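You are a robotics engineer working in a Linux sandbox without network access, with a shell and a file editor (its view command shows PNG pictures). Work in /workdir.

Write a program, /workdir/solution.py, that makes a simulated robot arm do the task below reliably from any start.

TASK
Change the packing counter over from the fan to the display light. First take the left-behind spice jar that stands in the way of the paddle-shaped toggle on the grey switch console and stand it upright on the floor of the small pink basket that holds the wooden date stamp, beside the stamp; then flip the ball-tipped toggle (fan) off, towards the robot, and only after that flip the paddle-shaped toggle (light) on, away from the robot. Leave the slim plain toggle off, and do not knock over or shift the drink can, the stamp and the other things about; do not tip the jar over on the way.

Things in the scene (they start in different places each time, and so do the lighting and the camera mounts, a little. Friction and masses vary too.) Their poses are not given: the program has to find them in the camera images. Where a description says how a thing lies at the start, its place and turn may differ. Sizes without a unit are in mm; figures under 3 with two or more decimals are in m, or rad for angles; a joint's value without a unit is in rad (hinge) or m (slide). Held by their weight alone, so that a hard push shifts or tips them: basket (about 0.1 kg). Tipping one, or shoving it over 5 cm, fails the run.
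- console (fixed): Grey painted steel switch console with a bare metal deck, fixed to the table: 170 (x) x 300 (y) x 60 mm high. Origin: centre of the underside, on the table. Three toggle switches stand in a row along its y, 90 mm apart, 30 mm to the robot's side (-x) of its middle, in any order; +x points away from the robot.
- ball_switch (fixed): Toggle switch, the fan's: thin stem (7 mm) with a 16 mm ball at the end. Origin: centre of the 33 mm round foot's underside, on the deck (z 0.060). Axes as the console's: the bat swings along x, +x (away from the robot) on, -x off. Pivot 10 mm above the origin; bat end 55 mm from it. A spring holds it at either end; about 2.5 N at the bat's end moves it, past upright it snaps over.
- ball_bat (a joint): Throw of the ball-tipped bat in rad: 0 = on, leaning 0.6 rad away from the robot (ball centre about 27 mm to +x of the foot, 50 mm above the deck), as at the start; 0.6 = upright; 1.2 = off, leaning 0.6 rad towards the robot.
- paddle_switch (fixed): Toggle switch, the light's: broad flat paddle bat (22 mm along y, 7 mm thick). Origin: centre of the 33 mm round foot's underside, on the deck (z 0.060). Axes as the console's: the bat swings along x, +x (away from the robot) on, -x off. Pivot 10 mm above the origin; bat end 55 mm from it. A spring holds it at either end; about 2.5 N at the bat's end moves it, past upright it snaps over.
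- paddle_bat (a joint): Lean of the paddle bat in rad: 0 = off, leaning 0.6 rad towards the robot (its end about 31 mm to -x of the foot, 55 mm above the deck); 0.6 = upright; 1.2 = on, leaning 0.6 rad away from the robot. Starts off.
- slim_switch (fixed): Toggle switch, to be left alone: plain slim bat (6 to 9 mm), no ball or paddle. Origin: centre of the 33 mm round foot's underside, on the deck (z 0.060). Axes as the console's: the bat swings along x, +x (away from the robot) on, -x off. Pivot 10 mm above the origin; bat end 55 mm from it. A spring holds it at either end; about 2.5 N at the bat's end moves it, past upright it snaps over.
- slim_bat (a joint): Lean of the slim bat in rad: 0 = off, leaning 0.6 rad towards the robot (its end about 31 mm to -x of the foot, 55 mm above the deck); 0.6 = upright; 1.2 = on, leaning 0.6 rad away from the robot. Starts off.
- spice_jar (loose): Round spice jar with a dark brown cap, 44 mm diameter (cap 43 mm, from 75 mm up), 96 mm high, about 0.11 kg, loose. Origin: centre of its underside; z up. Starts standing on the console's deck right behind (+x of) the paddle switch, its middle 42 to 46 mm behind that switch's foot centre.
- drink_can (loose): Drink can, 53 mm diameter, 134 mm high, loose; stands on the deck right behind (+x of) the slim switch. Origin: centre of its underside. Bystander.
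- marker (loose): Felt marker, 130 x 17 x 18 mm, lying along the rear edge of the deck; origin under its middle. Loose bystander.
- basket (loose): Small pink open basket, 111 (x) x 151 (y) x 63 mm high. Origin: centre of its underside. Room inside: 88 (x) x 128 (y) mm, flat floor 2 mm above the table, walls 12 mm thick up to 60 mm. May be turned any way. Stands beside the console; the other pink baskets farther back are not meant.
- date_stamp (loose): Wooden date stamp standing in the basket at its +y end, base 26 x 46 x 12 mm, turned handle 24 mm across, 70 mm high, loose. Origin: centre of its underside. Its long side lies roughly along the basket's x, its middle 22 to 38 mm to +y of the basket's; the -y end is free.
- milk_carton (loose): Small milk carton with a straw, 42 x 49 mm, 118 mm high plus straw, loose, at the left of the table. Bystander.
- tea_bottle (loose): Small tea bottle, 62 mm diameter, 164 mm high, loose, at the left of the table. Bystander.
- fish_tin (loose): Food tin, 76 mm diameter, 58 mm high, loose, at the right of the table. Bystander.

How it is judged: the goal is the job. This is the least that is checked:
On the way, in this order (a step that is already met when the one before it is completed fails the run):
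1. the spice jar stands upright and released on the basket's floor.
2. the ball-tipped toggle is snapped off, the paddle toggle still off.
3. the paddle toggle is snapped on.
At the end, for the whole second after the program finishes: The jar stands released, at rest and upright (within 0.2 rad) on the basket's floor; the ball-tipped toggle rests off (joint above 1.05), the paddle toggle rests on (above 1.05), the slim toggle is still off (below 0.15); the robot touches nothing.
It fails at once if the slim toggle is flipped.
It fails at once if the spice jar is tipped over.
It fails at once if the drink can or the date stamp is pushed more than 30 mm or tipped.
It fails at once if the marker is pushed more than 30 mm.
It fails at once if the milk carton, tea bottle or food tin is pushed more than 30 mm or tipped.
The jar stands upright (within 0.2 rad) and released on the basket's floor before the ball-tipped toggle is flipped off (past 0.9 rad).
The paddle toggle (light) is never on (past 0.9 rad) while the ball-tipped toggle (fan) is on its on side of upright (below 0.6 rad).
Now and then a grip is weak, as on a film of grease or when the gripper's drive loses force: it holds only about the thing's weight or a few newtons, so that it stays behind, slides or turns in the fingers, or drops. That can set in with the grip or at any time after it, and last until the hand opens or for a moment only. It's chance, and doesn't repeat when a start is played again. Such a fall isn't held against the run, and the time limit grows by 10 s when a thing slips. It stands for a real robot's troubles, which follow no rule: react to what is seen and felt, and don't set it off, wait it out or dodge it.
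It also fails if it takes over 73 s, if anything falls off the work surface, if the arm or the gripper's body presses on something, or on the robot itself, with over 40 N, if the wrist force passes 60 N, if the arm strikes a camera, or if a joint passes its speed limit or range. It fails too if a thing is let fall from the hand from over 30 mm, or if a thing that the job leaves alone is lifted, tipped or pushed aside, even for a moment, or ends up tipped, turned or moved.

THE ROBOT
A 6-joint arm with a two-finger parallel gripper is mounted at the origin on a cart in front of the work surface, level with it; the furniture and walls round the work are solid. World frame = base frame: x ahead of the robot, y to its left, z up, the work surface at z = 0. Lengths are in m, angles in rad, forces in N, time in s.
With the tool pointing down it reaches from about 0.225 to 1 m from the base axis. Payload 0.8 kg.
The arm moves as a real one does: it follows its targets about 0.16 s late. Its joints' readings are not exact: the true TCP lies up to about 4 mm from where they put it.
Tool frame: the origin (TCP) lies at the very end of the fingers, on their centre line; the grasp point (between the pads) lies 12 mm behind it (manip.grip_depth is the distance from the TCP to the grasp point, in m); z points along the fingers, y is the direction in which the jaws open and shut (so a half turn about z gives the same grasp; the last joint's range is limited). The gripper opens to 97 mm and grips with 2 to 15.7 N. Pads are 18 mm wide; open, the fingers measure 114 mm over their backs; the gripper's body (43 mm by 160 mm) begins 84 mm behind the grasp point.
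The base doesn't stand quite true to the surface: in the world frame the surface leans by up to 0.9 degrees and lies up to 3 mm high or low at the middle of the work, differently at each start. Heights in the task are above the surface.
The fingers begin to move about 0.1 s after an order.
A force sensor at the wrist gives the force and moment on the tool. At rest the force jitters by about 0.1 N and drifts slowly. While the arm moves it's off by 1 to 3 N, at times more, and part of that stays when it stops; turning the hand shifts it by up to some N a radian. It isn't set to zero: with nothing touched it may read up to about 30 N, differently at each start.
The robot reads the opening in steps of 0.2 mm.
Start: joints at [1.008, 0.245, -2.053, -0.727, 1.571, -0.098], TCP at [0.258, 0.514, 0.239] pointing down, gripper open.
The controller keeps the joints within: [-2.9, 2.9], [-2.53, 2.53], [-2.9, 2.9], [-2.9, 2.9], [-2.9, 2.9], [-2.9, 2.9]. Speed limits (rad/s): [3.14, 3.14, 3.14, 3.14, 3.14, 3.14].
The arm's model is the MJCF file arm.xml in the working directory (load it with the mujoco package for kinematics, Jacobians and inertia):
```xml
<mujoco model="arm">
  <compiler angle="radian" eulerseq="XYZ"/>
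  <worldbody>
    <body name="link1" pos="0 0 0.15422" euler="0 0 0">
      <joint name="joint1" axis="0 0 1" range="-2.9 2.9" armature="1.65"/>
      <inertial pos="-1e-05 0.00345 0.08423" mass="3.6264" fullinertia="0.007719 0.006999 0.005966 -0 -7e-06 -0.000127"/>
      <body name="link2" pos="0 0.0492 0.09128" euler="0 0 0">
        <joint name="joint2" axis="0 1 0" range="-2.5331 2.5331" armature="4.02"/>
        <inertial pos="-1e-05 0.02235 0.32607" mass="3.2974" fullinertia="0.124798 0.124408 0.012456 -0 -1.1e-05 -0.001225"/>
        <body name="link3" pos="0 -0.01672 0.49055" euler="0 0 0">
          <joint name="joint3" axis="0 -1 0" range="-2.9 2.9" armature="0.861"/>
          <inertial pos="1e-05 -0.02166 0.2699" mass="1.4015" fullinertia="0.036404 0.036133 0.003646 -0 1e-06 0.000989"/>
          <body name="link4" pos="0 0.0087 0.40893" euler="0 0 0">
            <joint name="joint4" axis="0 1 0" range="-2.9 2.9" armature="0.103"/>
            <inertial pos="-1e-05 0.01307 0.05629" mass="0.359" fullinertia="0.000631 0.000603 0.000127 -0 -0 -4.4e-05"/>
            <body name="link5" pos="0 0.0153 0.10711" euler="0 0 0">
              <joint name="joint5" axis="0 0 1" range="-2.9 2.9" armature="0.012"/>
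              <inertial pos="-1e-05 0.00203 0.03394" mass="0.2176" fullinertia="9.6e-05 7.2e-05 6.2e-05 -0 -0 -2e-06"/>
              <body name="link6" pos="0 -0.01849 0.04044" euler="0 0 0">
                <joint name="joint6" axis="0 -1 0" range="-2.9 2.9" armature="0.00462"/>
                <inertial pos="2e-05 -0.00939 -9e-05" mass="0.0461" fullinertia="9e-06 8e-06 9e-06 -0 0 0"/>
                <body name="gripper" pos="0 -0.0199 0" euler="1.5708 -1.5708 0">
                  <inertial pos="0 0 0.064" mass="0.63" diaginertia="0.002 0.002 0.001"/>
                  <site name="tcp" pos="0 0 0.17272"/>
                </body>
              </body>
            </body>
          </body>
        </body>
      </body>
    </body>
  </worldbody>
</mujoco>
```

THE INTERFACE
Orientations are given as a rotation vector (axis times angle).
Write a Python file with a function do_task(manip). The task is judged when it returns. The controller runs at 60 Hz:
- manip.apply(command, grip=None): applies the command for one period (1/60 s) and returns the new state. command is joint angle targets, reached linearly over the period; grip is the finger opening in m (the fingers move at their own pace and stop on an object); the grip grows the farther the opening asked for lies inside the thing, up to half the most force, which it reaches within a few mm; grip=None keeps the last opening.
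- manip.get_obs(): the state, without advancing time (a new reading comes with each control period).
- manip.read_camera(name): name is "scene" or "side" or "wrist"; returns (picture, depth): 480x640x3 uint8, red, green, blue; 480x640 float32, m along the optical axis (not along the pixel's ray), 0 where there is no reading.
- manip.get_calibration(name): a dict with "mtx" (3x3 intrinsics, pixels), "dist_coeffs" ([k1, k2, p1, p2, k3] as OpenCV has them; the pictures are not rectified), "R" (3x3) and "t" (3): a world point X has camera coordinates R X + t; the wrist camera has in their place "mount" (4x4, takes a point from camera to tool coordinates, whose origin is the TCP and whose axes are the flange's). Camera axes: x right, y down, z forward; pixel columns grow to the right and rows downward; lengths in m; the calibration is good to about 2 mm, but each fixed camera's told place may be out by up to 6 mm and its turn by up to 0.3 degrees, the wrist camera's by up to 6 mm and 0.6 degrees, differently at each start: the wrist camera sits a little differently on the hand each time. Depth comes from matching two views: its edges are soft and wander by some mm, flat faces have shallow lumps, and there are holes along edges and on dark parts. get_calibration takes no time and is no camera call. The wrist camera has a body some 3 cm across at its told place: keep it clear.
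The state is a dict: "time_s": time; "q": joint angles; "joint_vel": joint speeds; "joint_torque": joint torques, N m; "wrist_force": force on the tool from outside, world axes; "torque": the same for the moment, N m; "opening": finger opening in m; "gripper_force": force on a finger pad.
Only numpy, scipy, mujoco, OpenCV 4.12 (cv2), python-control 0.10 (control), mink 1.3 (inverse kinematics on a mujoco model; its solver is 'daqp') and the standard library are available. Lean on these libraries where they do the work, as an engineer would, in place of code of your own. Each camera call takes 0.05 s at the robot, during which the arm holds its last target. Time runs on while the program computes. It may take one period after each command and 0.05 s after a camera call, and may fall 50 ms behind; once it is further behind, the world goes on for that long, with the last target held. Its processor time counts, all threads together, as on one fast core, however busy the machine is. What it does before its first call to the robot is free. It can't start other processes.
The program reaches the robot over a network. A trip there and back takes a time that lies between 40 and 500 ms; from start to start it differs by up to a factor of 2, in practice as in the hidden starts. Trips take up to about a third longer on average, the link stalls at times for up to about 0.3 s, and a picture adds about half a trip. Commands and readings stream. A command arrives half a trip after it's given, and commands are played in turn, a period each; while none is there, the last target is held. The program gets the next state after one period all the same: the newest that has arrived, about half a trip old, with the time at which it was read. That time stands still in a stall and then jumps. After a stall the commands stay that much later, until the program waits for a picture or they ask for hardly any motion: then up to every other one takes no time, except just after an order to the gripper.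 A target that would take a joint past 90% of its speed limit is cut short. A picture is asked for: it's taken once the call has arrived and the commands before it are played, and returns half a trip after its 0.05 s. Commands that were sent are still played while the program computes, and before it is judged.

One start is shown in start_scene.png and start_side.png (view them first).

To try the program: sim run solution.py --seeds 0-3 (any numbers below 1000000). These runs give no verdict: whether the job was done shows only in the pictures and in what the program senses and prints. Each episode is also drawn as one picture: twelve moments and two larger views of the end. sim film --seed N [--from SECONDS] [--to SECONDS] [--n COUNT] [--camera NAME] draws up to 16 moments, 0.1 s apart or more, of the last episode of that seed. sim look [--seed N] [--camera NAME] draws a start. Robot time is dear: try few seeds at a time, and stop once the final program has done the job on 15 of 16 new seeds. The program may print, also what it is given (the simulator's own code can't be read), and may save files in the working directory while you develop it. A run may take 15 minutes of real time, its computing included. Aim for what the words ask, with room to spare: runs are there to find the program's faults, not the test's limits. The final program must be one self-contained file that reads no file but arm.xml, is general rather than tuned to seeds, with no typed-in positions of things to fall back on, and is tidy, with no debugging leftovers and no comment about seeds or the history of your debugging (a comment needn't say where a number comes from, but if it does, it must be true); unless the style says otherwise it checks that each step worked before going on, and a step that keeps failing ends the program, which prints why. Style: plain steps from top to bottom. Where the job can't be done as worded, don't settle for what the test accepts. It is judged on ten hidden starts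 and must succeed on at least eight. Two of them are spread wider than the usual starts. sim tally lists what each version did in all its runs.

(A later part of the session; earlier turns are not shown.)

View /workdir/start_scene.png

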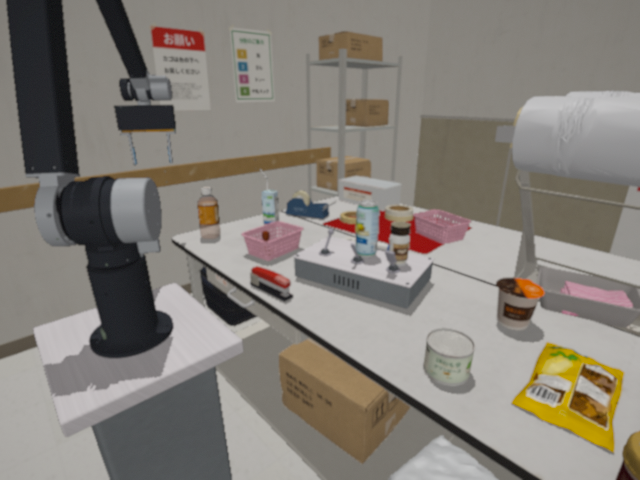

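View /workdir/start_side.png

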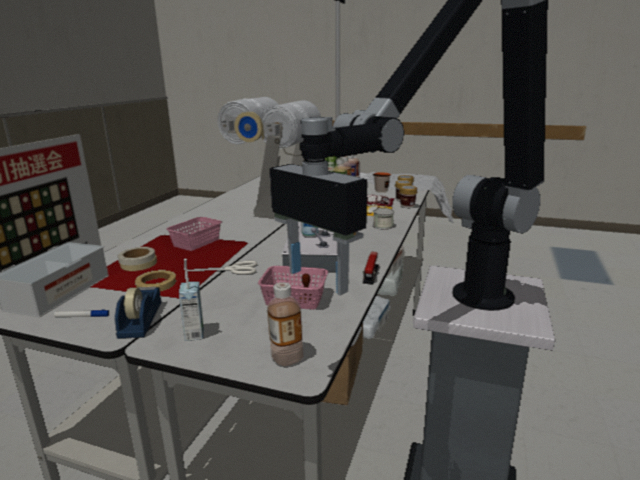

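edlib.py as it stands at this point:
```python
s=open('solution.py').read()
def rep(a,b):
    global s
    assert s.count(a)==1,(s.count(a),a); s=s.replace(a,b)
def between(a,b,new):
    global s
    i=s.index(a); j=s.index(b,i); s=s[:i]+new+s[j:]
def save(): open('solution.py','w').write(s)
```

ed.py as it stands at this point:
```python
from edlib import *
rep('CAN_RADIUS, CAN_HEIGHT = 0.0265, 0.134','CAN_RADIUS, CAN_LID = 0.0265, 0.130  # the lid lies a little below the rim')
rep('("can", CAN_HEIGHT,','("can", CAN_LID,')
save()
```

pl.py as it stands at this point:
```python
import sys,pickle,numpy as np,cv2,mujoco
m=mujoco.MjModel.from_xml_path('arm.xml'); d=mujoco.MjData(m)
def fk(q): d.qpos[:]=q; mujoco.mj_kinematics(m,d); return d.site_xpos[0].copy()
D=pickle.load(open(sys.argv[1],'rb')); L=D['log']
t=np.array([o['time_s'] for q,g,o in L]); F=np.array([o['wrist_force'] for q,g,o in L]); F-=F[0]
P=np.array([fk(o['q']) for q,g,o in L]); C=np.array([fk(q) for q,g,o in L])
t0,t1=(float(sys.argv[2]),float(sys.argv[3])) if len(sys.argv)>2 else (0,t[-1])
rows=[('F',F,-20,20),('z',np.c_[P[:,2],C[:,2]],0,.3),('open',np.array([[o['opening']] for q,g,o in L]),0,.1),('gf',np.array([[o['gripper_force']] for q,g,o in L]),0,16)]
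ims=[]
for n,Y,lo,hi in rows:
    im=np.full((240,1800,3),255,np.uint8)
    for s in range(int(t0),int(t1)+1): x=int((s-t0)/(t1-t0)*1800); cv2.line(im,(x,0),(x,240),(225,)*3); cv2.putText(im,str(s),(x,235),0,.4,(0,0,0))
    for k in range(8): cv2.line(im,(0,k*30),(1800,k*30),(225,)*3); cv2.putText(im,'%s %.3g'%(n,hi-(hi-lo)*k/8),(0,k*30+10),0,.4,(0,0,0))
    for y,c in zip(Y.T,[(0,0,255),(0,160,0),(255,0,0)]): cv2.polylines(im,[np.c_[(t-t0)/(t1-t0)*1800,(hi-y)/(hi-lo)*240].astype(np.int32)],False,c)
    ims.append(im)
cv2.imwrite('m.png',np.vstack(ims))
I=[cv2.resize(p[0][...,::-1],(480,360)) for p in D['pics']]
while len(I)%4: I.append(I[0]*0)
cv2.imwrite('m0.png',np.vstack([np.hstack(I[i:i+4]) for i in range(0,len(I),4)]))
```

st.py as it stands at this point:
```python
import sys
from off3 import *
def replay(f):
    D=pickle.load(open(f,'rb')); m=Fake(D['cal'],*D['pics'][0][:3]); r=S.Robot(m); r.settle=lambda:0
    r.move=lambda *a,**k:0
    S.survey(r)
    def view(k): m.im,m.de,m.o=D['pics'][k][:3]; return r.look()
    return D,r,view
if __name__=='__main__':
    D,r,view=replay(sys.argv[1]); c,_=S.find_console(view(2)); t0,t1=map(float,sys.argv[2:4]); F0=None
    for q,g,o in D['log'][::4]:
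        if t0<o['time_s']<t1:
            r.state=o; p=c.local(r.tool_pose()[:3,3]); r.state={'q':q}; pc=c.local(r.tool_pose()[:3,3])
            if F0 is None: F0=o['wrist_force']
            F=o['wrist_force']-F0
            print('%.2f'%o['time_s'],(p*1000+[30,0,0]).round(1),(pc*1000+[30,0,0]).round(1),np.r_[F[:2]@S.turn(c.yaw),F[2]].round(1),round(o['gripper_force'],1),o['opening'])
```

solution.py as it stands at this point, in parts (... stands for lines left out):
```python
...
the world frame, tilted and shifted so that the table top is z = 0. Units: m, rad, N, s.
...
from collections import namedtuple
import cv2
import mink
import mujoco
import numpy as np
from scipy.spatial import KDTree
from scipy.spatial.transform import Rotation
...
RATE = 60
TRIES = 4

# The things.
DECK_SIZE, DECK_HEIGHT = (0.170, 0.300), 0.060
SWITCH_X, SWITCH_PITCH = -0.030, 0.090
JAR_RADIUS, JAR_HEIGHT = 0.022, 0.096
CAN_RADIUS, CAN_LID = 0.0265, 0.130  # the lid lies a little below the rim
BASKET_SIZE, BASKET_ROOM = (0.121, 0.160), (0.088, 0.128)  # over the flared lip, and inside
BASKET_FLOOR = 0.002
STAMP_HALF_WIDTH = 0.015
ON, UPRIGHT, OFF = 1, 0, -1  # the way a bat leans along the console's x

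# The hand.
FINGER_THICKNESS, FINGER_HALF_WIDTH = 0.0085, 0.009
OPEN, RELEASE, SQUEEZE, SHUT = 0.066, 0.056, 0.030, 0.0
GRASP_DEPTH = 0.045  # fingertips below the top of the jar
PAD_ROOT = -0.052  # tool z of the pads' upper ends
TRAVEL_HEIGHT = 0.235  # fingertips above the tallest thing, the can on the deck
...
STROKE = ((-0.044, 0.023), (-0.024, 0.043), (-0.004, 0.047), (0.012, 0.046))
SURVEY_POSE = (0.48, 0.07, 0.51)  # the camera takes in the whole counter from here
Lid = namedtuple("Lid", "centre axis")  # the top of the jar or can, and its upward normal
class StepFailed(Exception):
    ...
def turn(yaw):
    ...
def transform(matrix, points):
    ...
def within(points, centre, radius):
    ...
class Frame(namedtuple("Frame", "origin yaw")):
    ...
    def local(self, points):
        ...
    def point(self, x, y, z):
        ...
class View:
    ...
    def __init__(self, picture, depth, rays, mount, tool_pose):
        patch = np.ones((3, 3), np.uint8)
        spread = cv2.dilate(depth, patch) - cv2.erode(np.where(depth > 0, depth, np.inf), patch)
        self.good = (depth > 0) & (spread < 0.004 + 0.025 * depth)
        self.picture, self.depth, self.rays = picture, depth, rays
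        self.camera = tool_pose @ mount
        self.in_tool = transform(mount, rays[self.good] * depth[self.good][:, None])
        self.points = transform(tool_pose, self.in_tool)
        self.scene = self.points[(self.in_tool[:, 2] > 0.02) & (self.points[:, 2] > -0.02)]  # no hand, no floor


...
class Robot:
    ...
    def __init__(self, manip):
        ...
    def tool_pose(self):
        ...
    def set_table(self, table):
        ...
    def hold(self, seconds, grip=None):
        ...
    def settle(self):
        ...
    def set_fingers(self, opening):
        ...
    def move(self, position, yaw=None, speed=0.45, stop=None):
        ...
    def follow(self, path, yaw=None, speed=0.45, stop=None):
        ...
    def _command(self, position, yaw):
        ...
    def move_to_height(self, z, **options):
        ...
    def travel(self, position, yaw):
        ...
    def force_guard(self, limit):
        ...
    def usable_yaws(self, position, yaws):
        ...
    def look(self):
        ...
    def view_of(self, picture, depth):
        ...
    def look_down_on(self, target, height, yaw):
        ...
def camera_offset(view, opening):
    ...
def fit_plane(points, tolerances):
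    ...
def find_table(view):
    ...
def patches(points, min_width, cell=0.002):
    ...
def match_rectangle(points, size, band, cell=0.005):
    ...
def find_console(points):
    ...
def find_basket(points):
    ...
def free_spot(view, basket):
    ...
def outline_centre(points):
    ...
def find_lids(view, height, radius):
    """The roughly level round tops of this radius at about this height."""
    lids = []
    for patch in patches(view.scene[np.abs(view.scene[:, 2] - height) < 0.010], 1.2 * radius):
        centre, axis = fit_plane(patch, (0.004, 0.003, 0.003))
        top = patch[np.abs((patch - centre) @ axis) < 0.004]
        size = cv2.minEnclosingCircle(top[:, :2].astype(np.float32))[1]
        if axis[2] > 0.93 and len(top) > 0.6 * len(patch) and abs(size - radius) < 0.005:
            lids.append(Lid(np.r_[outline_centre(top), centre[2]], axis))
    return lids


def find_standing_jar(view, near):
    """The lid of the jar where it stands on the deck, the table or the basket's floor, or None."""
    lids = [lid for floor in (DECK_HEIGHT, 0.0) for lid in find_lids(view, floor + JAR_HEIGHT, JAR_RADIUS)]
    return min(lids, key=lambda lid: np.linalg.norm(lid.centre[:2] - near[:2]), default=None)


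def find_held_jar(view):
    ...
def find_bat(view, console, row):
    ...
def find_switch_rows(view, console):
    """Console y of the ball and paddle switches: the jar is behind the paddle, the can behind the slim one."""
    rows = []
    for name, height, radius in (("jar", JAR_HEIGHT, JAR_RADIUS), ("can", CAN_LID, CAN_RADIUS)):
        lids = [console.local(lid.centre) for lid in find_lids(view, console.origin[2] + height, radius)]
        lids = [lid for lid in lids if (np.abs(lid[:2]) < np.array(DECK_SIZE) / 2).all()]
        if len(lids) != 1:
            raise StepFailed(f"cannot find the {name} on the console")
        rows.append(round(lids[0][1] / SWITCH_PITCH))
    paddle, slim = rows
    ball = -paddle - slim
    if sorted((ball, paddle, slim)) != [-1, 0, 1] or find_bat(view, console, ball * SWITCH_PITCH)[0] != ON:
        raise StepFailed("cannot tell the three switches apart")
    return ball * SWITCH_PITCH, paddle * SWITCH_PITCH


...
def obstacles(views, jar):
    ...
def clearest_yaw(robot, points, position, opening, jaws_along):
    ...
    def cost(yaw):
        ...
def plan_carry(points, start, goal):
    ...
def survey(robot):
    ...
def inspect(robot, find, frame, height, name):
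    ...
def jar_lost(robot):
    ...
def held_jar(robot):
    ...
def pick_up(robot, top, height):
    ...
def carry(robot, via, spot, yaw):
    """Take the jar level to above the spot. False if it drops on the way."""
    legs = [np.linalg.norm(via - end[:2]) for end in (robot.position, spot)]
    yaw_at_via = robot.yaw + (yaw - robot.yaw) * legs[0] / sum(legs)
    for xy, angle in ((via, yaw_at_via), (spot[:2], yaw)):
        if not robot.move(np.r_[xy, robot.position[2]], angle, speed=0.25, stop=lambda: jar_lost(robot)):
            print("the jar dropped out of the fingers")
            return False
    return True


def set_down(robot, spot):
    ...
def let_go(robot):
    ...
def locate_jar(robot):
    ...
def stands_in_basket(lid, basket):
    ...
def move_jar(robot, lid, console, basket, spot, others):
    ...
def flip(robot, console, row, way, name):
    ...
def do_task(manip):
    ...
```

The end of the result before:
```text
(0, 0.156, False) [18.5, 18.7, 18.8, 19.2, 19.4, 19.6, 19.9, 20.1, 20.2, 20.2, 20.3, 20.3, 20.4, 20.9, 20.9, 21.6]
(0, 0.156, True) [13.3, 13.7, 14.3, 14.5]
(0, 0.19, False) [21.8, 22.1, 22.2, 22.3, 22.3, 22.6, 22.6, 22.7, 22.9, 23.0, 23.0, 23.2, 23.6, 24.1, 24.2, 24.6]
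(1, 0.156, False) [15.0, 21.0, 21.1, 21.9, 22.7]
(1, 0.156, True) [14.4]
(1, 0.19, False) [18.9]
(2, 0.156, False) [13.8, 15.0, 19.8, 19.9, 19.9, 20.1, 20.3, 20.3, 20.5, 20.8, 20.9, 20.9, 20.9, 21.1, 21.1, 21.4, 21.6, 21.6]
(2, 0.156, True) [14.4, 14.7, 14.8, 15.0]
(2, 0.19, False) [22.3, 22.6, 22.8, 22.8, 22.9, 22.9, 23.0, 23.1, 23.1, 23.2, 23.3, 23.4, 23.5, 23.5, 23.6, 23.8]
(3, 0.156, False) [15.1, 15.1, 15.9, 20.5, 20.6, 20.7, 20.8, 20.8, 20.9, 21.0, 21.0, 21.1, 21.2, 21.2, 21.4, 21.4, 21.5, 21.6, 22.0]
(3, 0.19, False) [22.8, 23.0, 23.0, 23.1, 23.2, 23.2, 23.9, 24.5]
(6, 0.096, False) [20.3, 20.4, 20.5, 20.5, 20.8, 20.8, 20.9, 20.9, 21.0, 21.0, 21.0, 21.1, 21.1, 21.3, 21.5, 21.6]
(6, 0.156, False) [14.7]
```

```bash
cd /workdir; cat > ed.py <<'E'
from edlib import *
rep('CAN_RADIUS, CAN_LID = 0.0265, 0.130  # the lid lies a little below the rim','JAR_LID_RADIUS = 0.021\nCAN_LID_RADIUS, CAN_LID_HEIGHT = 0.0235, 0.130  # the lid lies inside and below the rim')
rep('(("jar", JAR_HEIGHT, JAR_RADIUS), ("can", CAN_LID, CAN_RADIUS))','(("jar", JAR_HEIGHT, JAR_LID_RADIUS), ("can", CAN_LID_HEIGHT, CAN_LID_RADIUS))')
rep('floor + JAR_HEIGHT, JAR_RADIUS)','floor + JAR_HEIGHT, JAR_LID_RADIUS)')
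rep('abs(size - radius) < 0.005','abs(size - radius) < 0.0035')
save()
E
python ed.py; cat > inj.py <<'E'

_apply=Rec.apply
_carry=carry; _pick=pick_up; ST={'n':0,'phase':None,'k':0}
def carry(*a):
    ST.update(phase='carry',k=0); r=_carry(*a); ST['phase']=None; return r
def pick_up(*a):
    ST['n']+=1; ST.update(phase='pick',k=0,np=len(a[0].manip.pics)); r=_pick(*a); ST['phase']=None; return r
def apply(s,q,grip=None):
    if MODE=='lift' and ST['phase']=='pick' and len(s.pics)>ST['np']:
        ST['k']+=1
        if ST['n']==1 and ST['k']==1: grip=0.047      # stays behind
        if ST['n']==2 and ST['k']==36: grip=0.047     # slides down for a moment
        if ST['n']==2 and ST['k']==46: grip=SQUEEZE
    if MODE=='carry' and ST['phase']=='carry' and ST['n']==1:
        ST['k']+=1
        if ST['k']==K: grip=0.047
        if ST['k']==K+14: grip=SQUEEZE
    return _apply(s,q,grip)
Rec.apply=apply
E
(cat solution.py devtail.py; echo "MODE='lift'"; cat inj.py) > inj1.py; (cat solution.py devtail.py; echo "MODE='carry';K=205"; cat inj.py) > inj2.py; sim run inj1.py --seeds 15; sim run inj2.py --seeds 10
```

```text
seed 15: ran (57.92 s, 1.27 s of it while the program computed)
  peaks (forces smoothed over 0.04 s; joint_speed as a share of its limit): {'wrist_N': 16.57, 'joint_speed': 0.48}
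  printed:
    camera mount corrected by [-1.6  5.2  5.5] mm
    the jar slid 44 mm in the fingers; putting it back to grip again
    setting the jar down, gripped 1 mm below its top
    the jar slid 39 mm in the fingers; putting it back to grip again
    setting the jar down, gripped 6 mm below its top
    setting the jar down, gripped 45 mm below its top
    the jar stands in the basket, 2 mm from the spot, tilted 0.03 rad
    the fan toggle is off
    the light toggle is on
    done
    data/r_1799217379493.pkl [2.7, 5.1, 7.6, 10.0, 12.6, 13.9, 14.1, 17.8, 18.1, 21.0, 22.3, 22.5, 26.8, 27.9, 30.7, 32.0, 35.4, 40.5, 43.0, 48.9, 50.1, 56.4]
seed 15 drawn, picture: /workdir/pics/film_22_15.png
1 run
seed 10: ran (28.06 s, 0.96 s of it while the program computed)
  peaks (forces smoothed over 0.04 s; joint_speed as a share of its limit): {'wrist_N': 3.93, 'joint_speed': 0.59}
  printed:
    camera mount corrected by [ 2.6  3.5 -1.2] mm
    the jar dropped out of the fingers
    stopped: the jar is not standing anywhere in view; it has probably fallen over
    data/r_1799217433014.pkl [2.8, 5.6, 8.6, 11.0, 13.8, 15.2, 21.3, 22.7, 25.2, 26.7]
seed 10 drawn, picture: /workdir/pics/film_23_10.png
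1 run
```

```bash
cd /workdir; sim film --seed 10 --from 18.4 --to 21.4 --n 16 --camera scene; python pl.py data/r_1799217433014.pkl
```

View /workdir/m0.png

```text
picture: /workdir/pics/part_0_10.png
```

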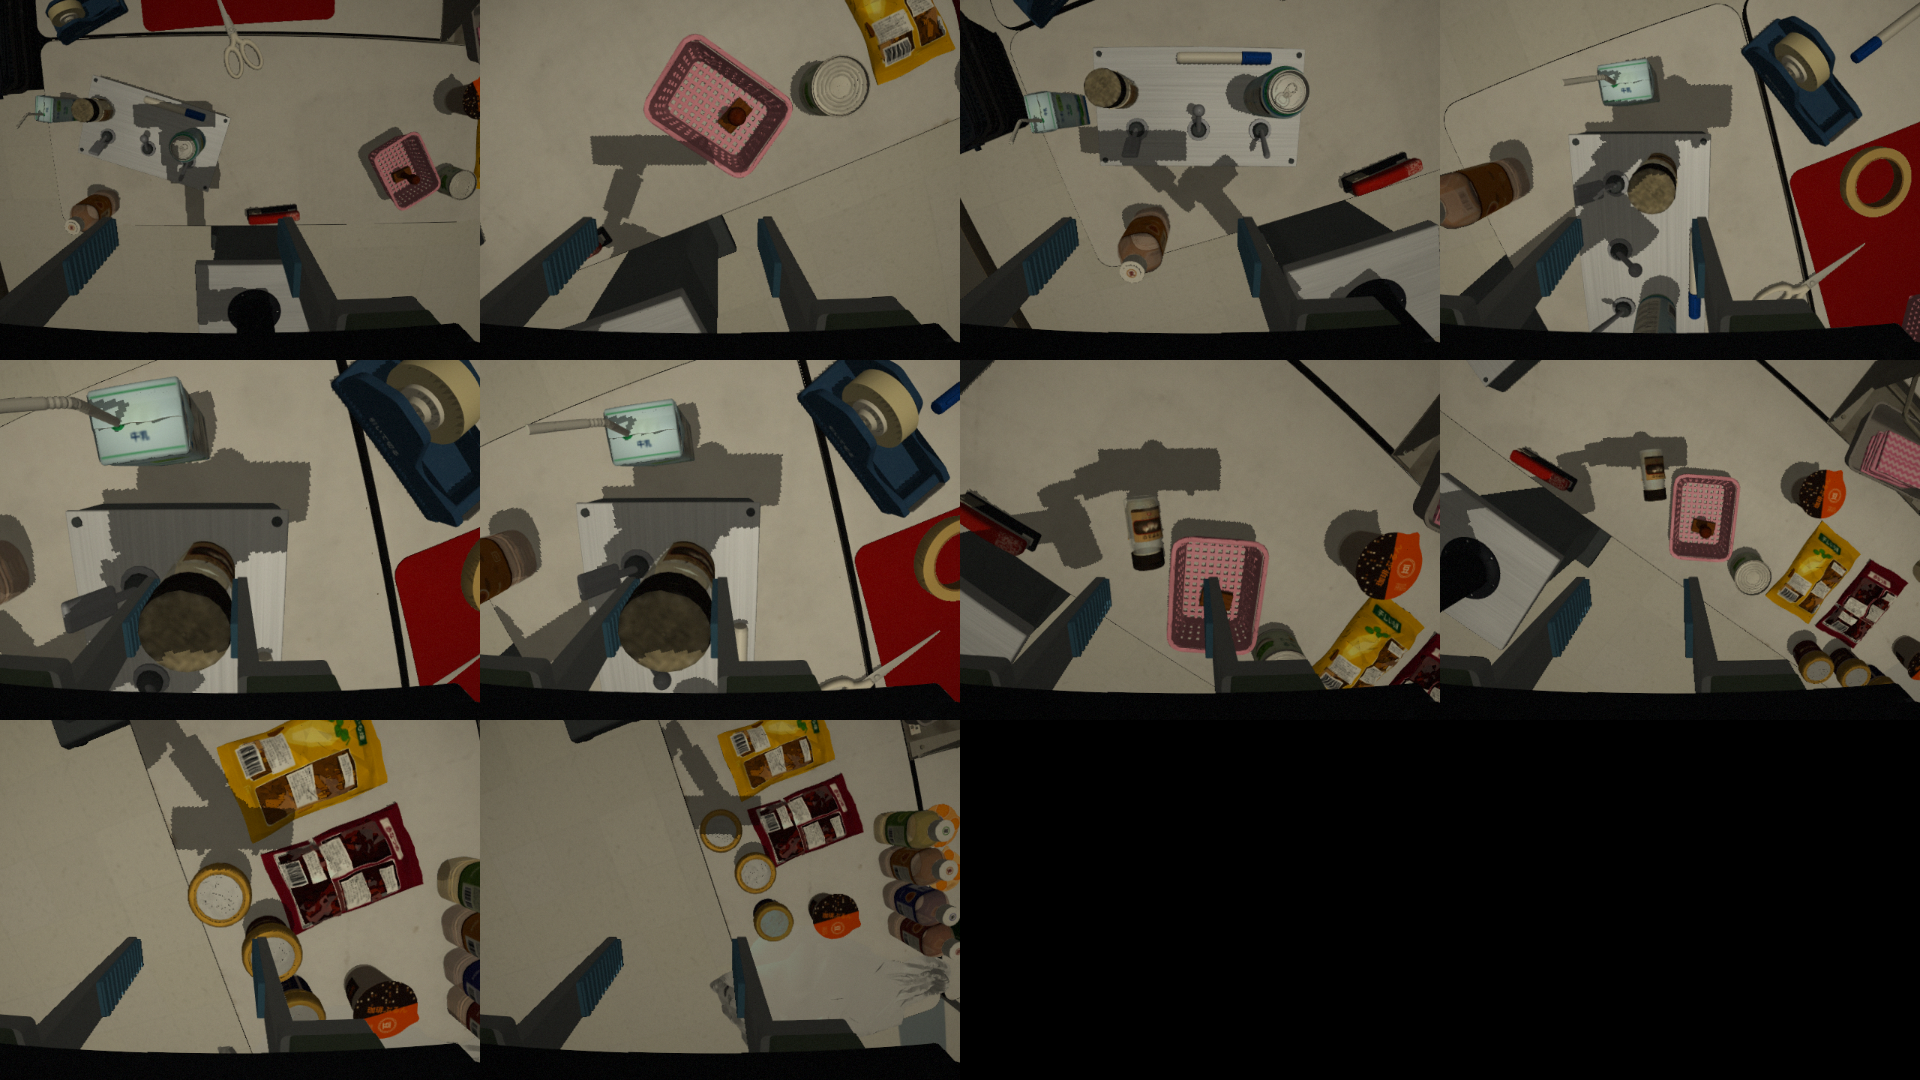

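```bash
cd /workdir; cat > ed.py <<'E'
from edlib import *
rep('''    return min(lids, key=lambda lid: np.linalg.norm(lid.centre[:2] - near[:2]), default=None)
''','''    distances = [np.linalg.norm(lid.centre[:2] - near[:2]) for lid in lids]
    return lids[np.argmin(distances)] if lids and min(distances) < 0.20 else None
''')
rep('"""The lid of the jar where it stands on the deck, the table or the basket\'s floor, or None."""','"""The lid of the jar if it stands near a point, on the deck, the table or the basket\'s floor; else None."""')
rep('speed=0.25, stop=lambda','speed=0.32, stop=lambda')
rep('the jar is not standing anywhere in view; it has probably fallen over','the jar is not standing near where it was let go; it has probably fallen over')
rep('''        self.picture, self.depth, self.rays = picture, depth, rays
''','''        self.picture, self.depth = picture, depth
''')
save()
E
python ed.py; cat solution.py; python -m pyflakes solution.py; awk 'length>120' solution.py; python - <<'E'
from st import *
D,r,view=replay('data/r_1799217433014.pkl')
for k in (6,7): v=view(k); print(S.find_standing_jar(v,r.tool_pose()[:3,3]))
E
```

```text
"""Put the spice jar in the basket, then switch the fan off and the light on.

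Everything is measured with the wrist camera and expressed in the table frame:
the world frame, tilted and shifted so that the table top is z = 0. Units: m, rad, N, s.
"""
from collections import namedtuple

import cv2
import mink
import mujoco
import numpy as np
from scipy.spatial import KDTree
from scipy.spatial.transform import Rotation

cv2.setNumThreads(1)

RATE = 60
TRIES = 4

# The things.
DECK_SIZE, DECK_HEIGHT = (0.170, 0.300), 0.060
SWITCH_X, SWITCH_PITCH = -0.030, 0.090
JAR_RADIUS, JAR_HEIGHT = 0.022, 0.096
JAR_LID_RADIUS = 0.021
CAN_LID_RADIUS, CAN_LID_HEIGHT = 0.0235, 0.130  # the lid lies inside and below the rim
BASKET_SIZE, BASKET_ROOM = (0.121, 0.160), (0.088, 0.128)  # over the flared lip, and inside
BASKET_FLOOR = 0.002
STAMP_HALF_WIDTH = 0.015
ON, UPRIGHT, OFF = 1, 0, -1  # the way a bat leans along the console's x

# The hand.
FINGER_THICKNESS, FINGER_HALF_WIDTH = 0.0085, 0.009
OPEN, RELEASE, SQUEEZE, SHUT = 0.066, 0.056, 0.030, 0.0
GRASP_DEPTH = 0.045  # fingertips below the top of the jar
PAD_ROOT = -0.052  # tool z of the pads' upper ends
TRAVEL_HEIGHT = 0.235  # fingertips above the tallest thing, the can on the deck
# The stroke over a toggle: (finger's back past the foot's centre, fingertips above the deck).
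# It meets the leaning bat on a steep rise, since friction locks a bat that is pushed level.
STROKE = ((-0.044, 0.023), (-0.024, 0.043), (-0.004, 0.047), (0.012, 0.046))
SURVEY_POSE = (0.48, 0.07, 0.51)  # the camera takes in the whole counter from here

Lid = namedtuple("Lid", "centre axis")  # the top of the jar or can, and its upward normal


class StepFailed(Exception):
    """A step could not be done; the text says why."""


def turn(yaw):
    return np.array([[np.cos(yaw), -np.sin(yaw)], [np.sin(yaw), np.cos(yaw)]])


def transform(matrix, points):
    return points @ matrix[:3, :3].T + matrix[:3, 3]


def within(points, centre, radius):
    return points[np.linalg.norm(points[:, :2] - centre[:2], axis=1) < radius]


class Frame(namedtuple("Frame", "origin yaw")):
    """A level frame on the table."""

    def local(self, points):
        return np.concatenate([(points[..., :2] - self.origin[:2]) @ turn(self.yaw),
                               points[..., 2:] - self.origin[2]], axis=-1)

    def point(self, x, y, z):
        return self.origin + np.r_[turn(self.yaw) @ [x, y], z]


class View:
    """A wrist camera picture with its depth points, less those smeared along edges."""

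    def __init__(self, picture, depth, rays, mount, tool_pose):
        patch = np.ones((3, 3), np.uint8)
        spread = cv2.dilate(depth, patch) - cv2.erode(np.where(depth > 0, depth, np.inf), patch)
        self.good = (depth > 0) & (spread < 0.004 + 0.025 * depth)
        self.picture, self.depth = picture, depth
        self.camera = tool_pose @ mount
        self.in_tool = transform(mount, rays[self.good] * depth[self.good][:, None])
        self.points = transform(tool_pose, self.in_tool)
        self.scene = self.points[(self.in_tool[:, 2] > 0.02) & (self.points[:, 2] > -0.02)]  # no hand, no floor


# ---------------------------------------------------------------- the robot

class Robot:
    """Straight-line moves with the hand pointing down, and wrist camera views."""

    def __init__(self, manip):
        model = mujoco.MjModel.from_xml_path("arm.xml")
        self.planned = mink.Configuration(model)
        self.measured = mink.Configuration(model)
        self.task = mink.FrameTask("tcp", "site", position_cost=1.0, orientation_cost=0.5)
        self.limits = [mink.ConfigurationLimit(model)]

        self.manip = manip
        calibration = manip.get_calibration("wrist")
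        self.mount = np.array(calibration["mount"])
        pixels = np.dstack(np.meshgrid(np.arange(640.0), np.arange(480.0))).reshape(-1, 1, 2)
        rays = cv2.undistortPoints(pixels, calibration["mtx"], calibration["dist_coeffs"])
        self.rays = np.dstack([rays.reshape(480, 640, 2), np.ones((480, 640))])

        self.table = np.eye(4)  # table frame to world frame
        self.state = manip.get_obs()
        self.planned.update(self.state["q"])
        pose = self.tool_pose()
        self.position, self.yaw = pose[:3, 3], np.arctan2(pose[1, 0], pose[0, 0])

    def tool_pose(self):
        """The tool's pose in the table frame, from the newest joint readings."""
        self.measured.update(self.state["q"])
        pose = self.measured.get_transform_frame_to_world("tcp", "site").as_matrix()
        return np.linalg.inv(self.table) @ pose

    def set_table(self, table):
        self.table = table
        self.position = transform(np.linalg.inv(table), self.position)

    def hold(self, seconds, grip=None):
        for _ in range(max(1, round(seconds * RATE))):
            self.state = self.manip.apply(self.planned.q, grip)

    def settle(self):
        """Wait until the readings show the arm at rest on its target."""
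        for _ in range(2 * RATE):
            self.hold(0)
            if (np.abs(self.state["q"] - self.planned.q).max() < 0.003
                    and np.abs(self.state["joint_vel"]).max() < 0.01):
                return

    def set_fingers(self, opening):
        """Order an opening and wait until the fingers reach it or stand still on something."""
        self.hold(0, opening)
        first = last = self.state["opening"]
        last_time = self.state["time_s"]
        for _ in range(2 * RATE):
            self.hold(0)
            gap, now = self.state["opening"], self.state["time_s"]
            if abs(gap - last) > 0.0004:
                last, last_time = gap, now
            if abs(gap - opening) < 0.0015 or (abs(gap - first) > 0.003 and now - last_time > 0.15):
                return

    def move(self, position, yaw=None, speed=0.45, stop=None):
        """Go straight to a pose. Returns False if stop() cut the move short."""
        return self.follow([position], yaw, speed, stop)

    def follow(self, path, yaw=None, speed=0.45, stop=None):
        """Go through the points in one smooth stroke. Returns False if stop() cut it short."""
        path = np.vstack([self.position, path])
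        along = np.r_[0, np.cumsum(np.linalg.norm(np.diff(path, axis=0), axis=1))]
        first_yaw, swing = self.yaw, 0 if yaw is None else yaw - self.yaw
        seconds = max(1.875 * along[-1] / speed, abs(swing), 2.2 * np.sqrt(along[-1]), 0.15)
        for t in np.linspace(0, 1, int(seconds * RATE) + 1)[1:]:
            s = 10 * t**3 - 15 * t**4 + 6 * t**5
            self._command(np.array([np.interp(s * along[-1], along, c) for c in path.T]), first_yaw + s * swing)
            if stop is not None and stop():
                return False
        return True

    def _command(self, position, yaw):
        self.position, self.yaw = position, yaw
        pose = np.eye(4)
        pose[:3, :3] = Rotation.from_euler("xz", [np.pi, yaw]).as_matrix()
        pose[:3, 3] = position
        self.task.set_target(mink.SE3.from_matrix(self.table @ pose))
        for _ in range(2):
            velocity = mink.solve_ik(self.planned, [self.task], 1.0, "daqp", 1e-6, limits=self.limits)
            self.planned.integrate_inplace(velocity, 1.0)
        self.hold(0)

    def move_to_height(self, z, **options):
        return self.move(np.r_[self.position[:2], z], **options)

    def travel(self, position, yaw):
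        """Go to a pose at or above travel height with an empty hand."""
        if self.position[2] < TRAVEL_HEIGHT - 0.001:
            self.move_to_height(TRAVEL_HEIGHT)
        self.move(position, yaw)

    def force_guard(self, limit):
        """A stop() that fires once the wrist force has changed by limit from what it is now."""
        rest = self.state["wrist_force"].copy()
        return lambda: np.linalg.norm(self.state["wrist_force"] - rest) > limit

    def usable_yaws(self, position, yaws):
        """The given jaw directions and their half turns within the last joint's range, nearest first."""
        bearing = np.arctan2(position[1], position[0])
        options = [yaw + k * np.pi for yaw in yaws for k in range(-2, 3)]
        return sorted((yaw for yaw in options if abs(yaw - bearing) < 2.5), key=lambda yaw: abs(yaw - self.yaw))

    def look(self):
        """A wrist camera view taken at rest."""
        self.settle()
        picture, depth = self.manip.read_camera("wrist")
        self.state = self.manip.get_obs()
        return self.view_of(picture, depth)

    def view_of(self, picture, depth):
        return View(picture, depth, self.rays, self.mount, self.tool_pose())

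    def look_down_on(self, target, height, yaw):
        """A view with the camera straight above the target and the fingertips at the given height."""
        camera = turn(yaw) @ (self.mount[:2, 3] * [1, -1])
        self.travel(np.r_[target[:2] - camera, height], yaw)
        return self.look()


# ---------------------------------------------------------------- seeing

def camera_offset(view, opening):
    """How far the open fingers appear from where they are in the tool frame: the mount's error."""
    x, y, z = view.in_tool.T
    fingers = (z > -0.045) & (z < -0.020) & (np.abs(x) < 0.02) & (np.abs(np.abs(y) - opening / 2) < 0.015)
    sides = [fingers & (y < 0), fingers & (y > 0)]
    if min(side.sum() for side in sides) < 100:
        raise StepFailed("the wrist camera does not show both fingers")
    dx = np.mean([np.percentile(x[side], 85) for side in sides]) - FINGER_HALF_WIDTH
    dy = np.mean([np.median(y[side & (np.abs(x - dx) < 0.005)]) for side in sides])
    red, _, blue = view.picture[view.good].T.astype(float)
    pads = ((np.abs(x - dx) < 0.012) & (np.abs(np.abs(y - dy) - opening / 2) < 0.004)
            & (z > -0.075) & (z < 0) & (blue > 1.6 * red + 4))
    dz = np.percentile(z[pads], 3) - PAD_ROOT if pads.sum() > 500 else 0.0
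    return np.array([dx, dy, dz])


def fit_plane(points, tolerances):
    """Centre and upward normal of the plane through most of the points."""
    inliers = points
    for tolerance in tolerances:
        centre = inliers.mean(axis=0)
        normal = np.linalg.eigh(np.cov(inliers.T))[1][:, 0]
        inliers = points[np.abs((points - centre) @ normal) < tolerance]
    return centre, normal * np.sign(normal[2])


def find_table(view):
    """The table frame's pose in the frame of the view."""
    points = view.points[np.abs(view.points[:, 2]) < 0.02][::10]
    if len(points) < 1000:
        raise StepFailed("the table is not in view")
    centre, normal = fit_plane(points, (0.008, 0.004, 0.003, 0.003))
    table = np.eye(4)
    table[:3, :3] = Rotation.align_vectors([normal], [[0, 0, 1]])[0].as_matrix()
    table[:3, 3] = normal * (centre @ normal)
    return table


def patches(points, min_width, cell=0.002):
    """Split points into the patches they form seen from above; parts under min_width across are dropped."""
    if len(points) == 0:
        return []
    cells = ((points[:, :2] - points[:, :2].min(axis=0)) / cell).astype(int) + 5
    index = tuple(cells.T)
    grid = np.zeros(cells.max(axis=0) + 6, np.uint8)
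    grid[index] = 1
    grid = cv2.morphologyEx(grid, cv2.MORPH_CLOSE, np.ones((3, 3), np.uint8))
    size = int(min_width / cell) | 1
    grid = cv2.morphologyEx(grid, cv2.MORPH_OPEN, cv2.getStructuringElement(cv2.MORPH_ELLIPSE, (size, size)))
    count, labels = cv2.connectedComponents(grid)
    labels = labels[index]
    return [points[labels == k] for k in range(1, count) if (labels == k).sum() > 30]


def match_rectangle(points, size, band, cell=0.005):
    """Find a rectangle of this size that the points fill from its edge to band inside it.

    Returns its frame (x along the short side, origin at the points' height) and its outline's misfit.
    """
    if len(points) < 200:
        return None, np.inf
    half = np.array(size) / 2
    corner = points[:, :2].min(axis=0) - half[1]
    cells = np.round((points[:, :2] - corner) / cell).astype(int)
    grid = np.zeros(cells.max(axis=0) + int(half[1] / cell), np.float32)
    grid[tuple(cells.T)] = 1
    radius = int((np.linalg.norm(half) + 0.03) / cell)
    offsets = np.moveaxis(np.mgrid[-radius:radius + 1, -radius:radius + 1], 0, -1) * cell

    matches = []
    for yaw in np.radians(np.arange(-90, 90, 6)):
        outside = (np.abs(offsets @ turn(yaw)) - half).max(axis=-1)
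        full = (outside < 0) & (outside > -band)
        empty = ((outside > 0.004) & (outside < 0.020)) | (outside < -band - 0.010)
        _, score, _, (column, row) = cv2.minMaxLoc(cv2.filter2D(grid, -1, full / full.sum() - empty / empty.sum()))
        matches.append((score, Frame(np.r_[corner + np.array([row, column]) * cell, 0], yaw)))
    score, rough = max(matches, key=lambda match: match[0])
    if score < 0.3:
        return None, np.inf

    points = points[(np.abs(rough.local(points)[:, :2]) < half + 0.012).all(axis=1)]
    z = np.median(points[:, 2])
    centre, sides, degrees = cv2.minAreaRect(points[points[:, 2] > z - 0.004, :2].astype(np.float32))
    yaw = np.radians(degrees) + (np.pi / 2 if sides[0] > sides[1] else 0)
    return Frame(np.r_[centre, z], (yaw + np.pi / 2) % np.pi - np.pi / 2), np.abs(np.sort(sides) - size).max()


def find_console(points):
    """The console's frame, with its origin in the middle of the deck, and its outline's misfit."""
    deck = points[np.abs(points[:, 2] - DECK_HEIGHT) < 0.010]
    frame, misfit = match_rectangle(deck, DECK_SIZE, DECK_SIZE[0] / 2)
    if frame is None:
        raise StepFailed("cannot find the console")
    return frame, misfit


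def find_basket(points):
    """The basket's frame, with its origin on the table, and its outline's misfit."""
    walls = points[(points[:, 2] > 0.035) & (points[:, 2] < 0.070)]
    frame, misfit = match_rectangle(walls, BASKET_SIZE, 0.014)
    if frame is None:
        raise StepFailed("cannot find the basket")
    around = within(points, frame.origin, 0.13)[:, 2]
    return Frame(np.r_[frame.origin[:2], np.median(around[around < 0.008])], frame.yaw), misfit


def free_spot(view, basket):
    """The point on the basket's floor midway between the stamp and the free end."""
    x, y, z = basket.local(view.scene).T
    handle = (np.abs(x) < 0.028) & (np.abs(y) < 0.050) & (z > 0.045) & (z < 0.080)
    if handle.sum() < 20:
        raise StepFailed("cannot find the stamp in the basket")
    stamp = np.median(y[handle])
    spot = np.sign(stamp) * (abs(stamp) - STAMP_HALF_WIDTH - BASKET_ROOM[1] / 2) / 2
    return basket.point(0, spot, BASKET_FLOOR)


def outline_centre(points):
    moments = cv2.moments(cv2.convexHull((points[:, :2] * 1000).astype(np.float32)))
    return np.array([moments["m10"], moments["m01"]]) / moments["m00"] / 1000


def find_lids(view, height, radius):
    """The roughly level round tops of this radius at about this height."""
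    lids = []
    for patch in patches(view.scene[np.abs(view.scene[:, 2] - height) < 0.010], 1.2 * radius):
        centre, axis = fit_plane(patch, (0.004, 0.003, 0.003))
        top = patch[np.abs((patch - centre) @ axis) < 0.004]
        size = cv2.minEnclosingCircle(top[:, :2].astype(np.float32))[1]
        if axis[2] > 0.93 and len(top) > 0.6 * len(patch) and abs(size - radius) < 0.0035:
            lids.append(Lid(np.r_[outline_centre(top), centre[2]], axis))
    return lids


def find_standing_jar(view, near):
    """The lid of the jar if it stands near a point, on the deck, the table or the basket's floor; else None."""
    lids = [lid for floor in (DECK_HEIGHT, 0.0) for lid in find_lids(view, floor + JAR_HEIGHT, JAR_LID_RADIUS)]
    distances = [np.linalg.norm(lid.centre[:2] - near[:2]) for lid in lids]
    return lids[np.argmin(distances)] if lids and min(distances) < 0.20 else None


def find_held_jar(view):
    """The lid of the jar while it is between the fingers, or None."""
    x, y, z = view.in_tool.T
    between = (np.abs(y) < 0.016) & (z > -GRASP_DEPTH - 0.025) & (z < 0)
    middle = between & (np.abs(x) < 0.012)
    if middle.sum() < 300:
        return None
    centre, axis = fit_plane(view.points[middle], (0.004, 0.002, 0.002))
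    nearby = view.points[between & (np.abs(x) < 0.045)]
    top = nearby[np.abs((nearby - centre) @ axis) < 0.002]
    return Lid(np.r_[outline_centre(top), centre[2]], axis)


def find_bat(view, console, row):
    """The way the bat of the switch at console y = row leans, and the y of its end."""
    x, y, z = (console.local(view.scene) - [SWITCH_X, row, 0]).T
    end = (np.abs(y) < 0.018) & (np.abs(x) < 0.040) & (z > 0.042) & (z < 0.070)
    if end.sum() < 15:
        raise StepFailed("cannot see a toggle's bat")
    middle = np.median(x[end])
    lean = UPRIGHT if abs(middle) < 0.017 else ON if middle > 0 else OFF
    return lean, row + np.mean(np.percentile(y[end & (np.abs(x - middle) < 0.012)], [5, 95]))


def find_switch_rows(view, console):
    """Console y of the ball and paddle switches: the jar is behind the paddle, the can behind the slim one."""
    rows = []
    for name, height, radius in (("jar", JAR_HEIGHT, JAR_LID_RADIUS), ("can", CAN_LID_HEIGHT, CAN_LID_RADIUS)):
        lids = [console.local(lid.centre) for lid in find_lids(view, console.origin[2] + height, radius)]
        lids = [lid for lid in lids if (np.abs(lid[:2]) < np.array(DECK_SIZE) / 2).all()]
        if len(lids) != 1:
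            raise StepFailed(f"cannot find the {name} on the console")
        rows.append(round(lids[0][1] / SWITCH_PITCH))
    paddle, slim = rows
    ball = -paddle - slim
    if sorted((ball, paddle, slim)) != [-1, 0, 1] or find_bat(view, console, ball * SWITCH_PITCH)[0] != ON:
        raise StepFailed("cannot tell the three switches apart")
    return ball * SWITCH_PITCH, paddle * SWITCH_PITCH


# ---------------------------------------------------------------- planning

def obstacles(views, jar):
    """Thinned points of all that stands on the table, leaving out the jar at the given place."""
    points = np.vstack([view.scene for view in views])
    points = points[points[:, 2] > 0.010]
    points = points[np.linalg.norm(points[:, :2] - jar[:2], axis=1) > JAR_RADIUS + 0.014]
    cells = np.floor(points / 0.004).astype(np.int64) @ [1 << 40, 1 << 20, 1]
    _, first, counts = np.unique(cells, return_index=True, return_counts=True)
    points = points[first[counts >= 2]]
    fourth_neighbour = KDTree(points).query(points, k=5, distance_upper_bound=0.008)[0][:, -1]
    return points[np.isfinite(fourth_neighbour)]


def clearest_yaw(robot, points, position, opening, jaws_along):
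    """The yaw at which the hand comes down to position with most room, preferring the given jaw direction."""
    parts = [  # centre (x, y), half size (x, y), height above the fingertips, room that is plenty
        ((0, side * (opening + FINGER_THICKNESS) / 2), (FINGER_HALF_WIDTH, FINGER_THICKNESS / 2), 0, 0.008)
        for side in (-1, 1)
    ] + [((0, 0), (0.022, opening / 2 + 0.030), 0.082, 0.020),
         ((0, 0), (0.022, 0.080), 0.096, 0.020),
         (robot.mount[:2, 3] * [1, -1], (0.020, 0.020), -robot.mount[2, 3] - 0.020, 0.020)]
    points = within(points, position, 0.15)
    preferred = jaws_along + np.pi / 2

    def cost(yaw):
        local = Frame(position, yaw).local(points)
        crowding = 0.0
        for centre, half, bottom, plenty in parts:
            gap = np.c_[np.abs(local[:, :2] - centre) - half, bottom - local[:, 2]]
            crowding += 1 - np.linalg.norm(gap.clip(0), axis=1).min(initial=plenty) / plenty
        return crowding + 0.5 * abs(np.sin(yaw - preferred)) + 0.02 * abs(yaw - robot.yaw)

    return min(robot.usable_yaws(position, preferred + np.radians(np.arange(-75, 91, 15))), key=cost)


def plan_carry(points, start, goal):
    """A corner point and a height for the jar's underside that take it round tall things, not over them."""
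    cell, reach = 0.005, 0.4
    corner = (start[:2] + goal[:2]) / 2 - reach
    size = round(2 * reach / cell)
    cells = ((points[:, :2] - corner) / cell).astype(int)
    inside = ((cells >= 0) & (cells < size)).all(axis=1)
    heights = np.zeros((size, size), np.float32)
    np.maximum.at(heights, tuple(cells[inside].T), points[inside, 2])
    width = 2 * round((JAR_RADIUS + 0.023) / cell) + 1
    heights = cv2.dilate(heights, cv2.getStructuringElement(cv2.MORPH_ELLIPSE, (width, width)))

    offsets = np.arange(-0.24, 0.241, 0.015)
    vias = corner + reach + np.dstack(np.meshgrid(offsets, offsets)).reshape(-1, 2)
    shares = np.linspace(0, 1, 60)[:, None, None]
    paths = np.concatenate([vias + shares * (end[:2] - vias) for end in (start, goal)])
    cells = ((paths - corner) / cell).astype(int).clip(0, size - 1)
    highest = heights[cells[..., 0], cells[..., 1]].max(axis=0)
    length = sum(np.linalg.norm(vias - end[:2], axis=1) for end in (start, goal))
    best = np.argmin(length + 5 * highest)
    return vias[best], max(highest[best], start[2], goal[2]) + 0.025


# ---------------------------------------------------------------- the steps

def survey(robot):
    """Correct the camera mount, level the frame and find the console and the basket roughly."""
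    robot.move(np.array(SURVEY_POSE), 0.0)
    view = robot.look()
    offset = camera_offset(view, robot.state["opening"])
    robot.mount[:3, 3] -= offset
    robot.set_table(find_table(robot.view_of(view.picture, view.depth)))
    view = robot.view_of(view.picture, view.depth)
    print(f"camera mount corrected by {np.round(-offset * 1000, 1)} mm")
    return view, find_console(view.scene)[0], find_basket(view.scene)[0]


def inspect(robot, find, frame, height, name):
    """Measure a thing from straight above, moving over it again until its whole outline fits."""
    for _ in range(TRIES):
        view = robot.look_down_on(frame.origin, height, np.clip(frame.yaw, -0.4, 0.4))
        frame, misfit = find(within(view.scene, frame.origin, 0.24))
        if misfit < 0.010 and np.linalg.norm(frame.origin[:2] - view.camera[:2, 3]) < 0.03:
            return view, frame
    raise StepFailed(f"the {name}'s outline does not fit its size")


def jar_lost(robot):
    return robot.state["opening"] < 2 * JAR_RADIUS - 0.005


def held_jar(robot):
    """Look at the jar in the fingers: its lid, with the centre taken from the fingertips, or None."""
    lid = find_held_jar(robot.look())
    if lid is None or jar_lost(robot):
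        print("the jar is not in the fingers")
        return None
    return Lid(lid.centre - robot.position, lid.axis)


def pick_up(robot, top, height):
    """Grip the jar and lift its underside to height. If the grip does not hold, put it back and return False."""
    robot.move(top + [0, 0, 0.015])
    robot.settle()
    if not robot.move(top - [0, 0, GRASP_DEPTH], speed=0.12, stop=robot.force_guard(7)):
        print("the fingers met something on the way down")
        return False
    robot.set_fingers(SQUEEZE)
    gripped = held_jar(robot)
    if gripped is None:
        return False
    robot.move_to_height(height + JAR_HEIGHT - gripped.centre[2], speed=0.08, stop=lambda: jar_lost(robot))
    lifted = held_jar(robot)
    if lifted is None:
        return False
    slide = np.linalg.norm(lifted.centre - gripped.centre)
    if slide > 0.003:
        print(f"the jar slid {1000 * slide:.0f} mm in the fingers; putting it back to grip again")
        set_down(robot, top - [0, 0, JAR_HEIGHT])
        return False
    return True


def carry(robot, via, spot, yaw):
    """Take the jar level to above the spot. False if it drops on the way."""
    legs = [np.linalg.norm(via - end[:2]) for end in (robot.position, spot)]
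    yaw_at_via = robot.yaw + (yaw - robot.yaw) * legs[0] / sum(legs)
    for xy, angle in ((via, yaw_at_via), (spot[:2], yaw)):
        if not robot.move(np.r_[xy, robot.position[2]], angle, speed=0.32, stop=lambda: jar_lost(robot)):
            print("the jar dropped out of the fingers")
            return False
    return True


def set_down(robot, spot):
    """Lower the jar, as it now sits in the fingers, until it stands on the spot."""
    height = robot.position[2]
    for _ in range(TRIES):
        lid = held_jar(robot)
        if lid is None:
            return
        print(f"setting the jar down, gripped {1000 * lid.centre[2]:.0f} mm below its top")
        goal = spot + JAR_HEIGHT * lid.axis - lid.centre
        robot.move(np.r_[goal[:2], height])
        if robot.move(goal + [0, 0, 0.004], speed=0.15, stop=robot.force_guard(7)):
            robot.settle()
            if not robot.move(goal - [0, 0, 0.010], speed=0.014, stop=robot.force_guard(3)):
                robot.move_to_height(robot.tool_pose()[2, 3])
            return
        print("the jar met something early")
        robot.move_to_height(height, speed=0.15)
    raise StepFailed("the jar keeps meeting something on the way down")


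def let_go(robot):
    robot.set_fingers(RELEASE)
    robot.move_to_height(robot.position[2] + GRASP_DEPTH + 0.005, speed=0.10)
    robot.move_to_height(max(robot.position[2], TRAVEL_HEIGHT))


def locate_jar(robot):
    """Find the standing jar below the hand, or failing that from higher up."""
    near = robot.position
    lid = find_standing_jar(robot.look(), near)
    if lid is None:
        lid = find_standing_jar(robot.look_down_on(near, 0.42, robot.yaw), near)
    if lid is None:
        raise StepFailed("the jar is not standing near where it was let go; it has probably fallen over")
    return lid


def stands_in_basket(lid, basket):
    x, y, z = basket.local(lid.centre)
    return (abs(x) < BASKET_ROOM[0] / 2 and abs(y) < BASKET_ROOM[1] / 2
            and abs(z - BASKET_FLOOR - JAR_HEIGHT) < 0.007 and lid.axis[2] > np.cos(0.12))


def move_jar(robot, lid, console, basket, spot, others):
    """Stand the jar on the spot in the basket, picking it up again whenever it slips."""
    for _ in range(TRIES):
        yaw = clearest_yaw(robot, others, lid.centre - [0, 0, GRASP_DEPTH], OPEN, console.yaw)
        robot.hold(0, OPEN)
        robot.travel(np.r_[lid.centre[:2], TRAVEL_HEIGHT], yaw)
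        top = locate_jar(robot).centre
        robot.travel(np.r_[top[:2], TRAVEL_HEIGHT], yaw)
        via, height = plan_carry(others, top - [0, 0, JAR_HEIGHT], spot)
        yaw = clearest_yaw(robot, others, spot + [0, 0, JAR_HEIGHT - GRASP_DEPTH], RELEASE, basket.yaw)

        if pick_up(robot, top, height) and carry(robot, via, spot, yaw):
            set_down(robot, spot)
        let_go(robot)

        lid = locate_jar(robot)
        if stands_in_basket(lid, basket):
            print(f"the jar stands in the basket, {1000 * np.linalg.norm(lid.centre[:2] - spot[:2]):.0f} mm"
                  f" from the spot, tilted {np.arccos(lid.axis[2]):.2f} rad")
            return
    raise StepFailed(f"the jar is not in the basket after {TRIES} tries")


def flip(robot, console, row, way, name):
    """Push a bat over with the back of the shut fingers; the hand's narrow side faces the neighbours."""
    robot.hold(0, SHUT)
    above = np.r_[console.point(SWITCH_X - way * 0.05, row, 0)[:2], TRAVEL_HEIGHT]
    robot.travel(above, robot.usable_yaws(above, [console.yaw + np.pi / 2])[0])
    lean, y = find_bat(robot.look(), console, row)
    for _ in range(TRIES):
        if lean == way:
            break
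        start, *stroke = [console.point(SWITCH_X + way * (x - FINGER_THICKNESS), y, z) for x, z in STROKE]
        robot.move(start + [0, 0, 0.050])
        robot.settle()
        if robot.move(start, speed=0.12, stop=robot.force_guard(8)):
            robot.settle()
            robot.follow(stroke, speed=0.06, stop=robot.force_guard(15))
            robot.settle()
        robot.move(robot.position + np.r_[turn(console.yaw) @ [-way * 0.010, 0], 0.025], speed=0.12)
        robot.move_to_height(TRAVEL_HEIGHT)
        lean, y = find_bat(robot.look(), console, row)
    if lean != way:
        raise StepFailed(f"the {name} toggle has not gone over after {TRIES} pushes")
    print(f"the {name} toggle is {'on' if way == ON else 'off'}")


def do_task(manip):
    robot = Robot(manip)
    try:
        overview, console, basket = survey(robot)

        basket_view, basket = inspect(robot, find_basket, basket, 0.26, "basket")
        spot = free_spot(basket_view, basket)

        console_view, console = inspect(robot, find_console, console, 0.32, "console")
        ball_row, paddle_row = find_switch_rows(console_view, console)
        jar = find_standing_jar(console_view, console.point(0, paddle_row, 0))
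        if jar is None:
            raise StepFailed("cannot find the jar")
        others = obstacles([overview, basket_view, console_view], jar.centre)

        move_jar(robot, jar, console, basket, spot, others)
        flip(robot, console, ball_row, OFF, "fan")
        flip(robot, console, paddle_row, ON, "light")
        print("done")
    except StepFailed as reason:
        print(f"stopped: {reason}")
camera mount corrected by [ 2.6  3.5 -1.2] mm
None
None
```

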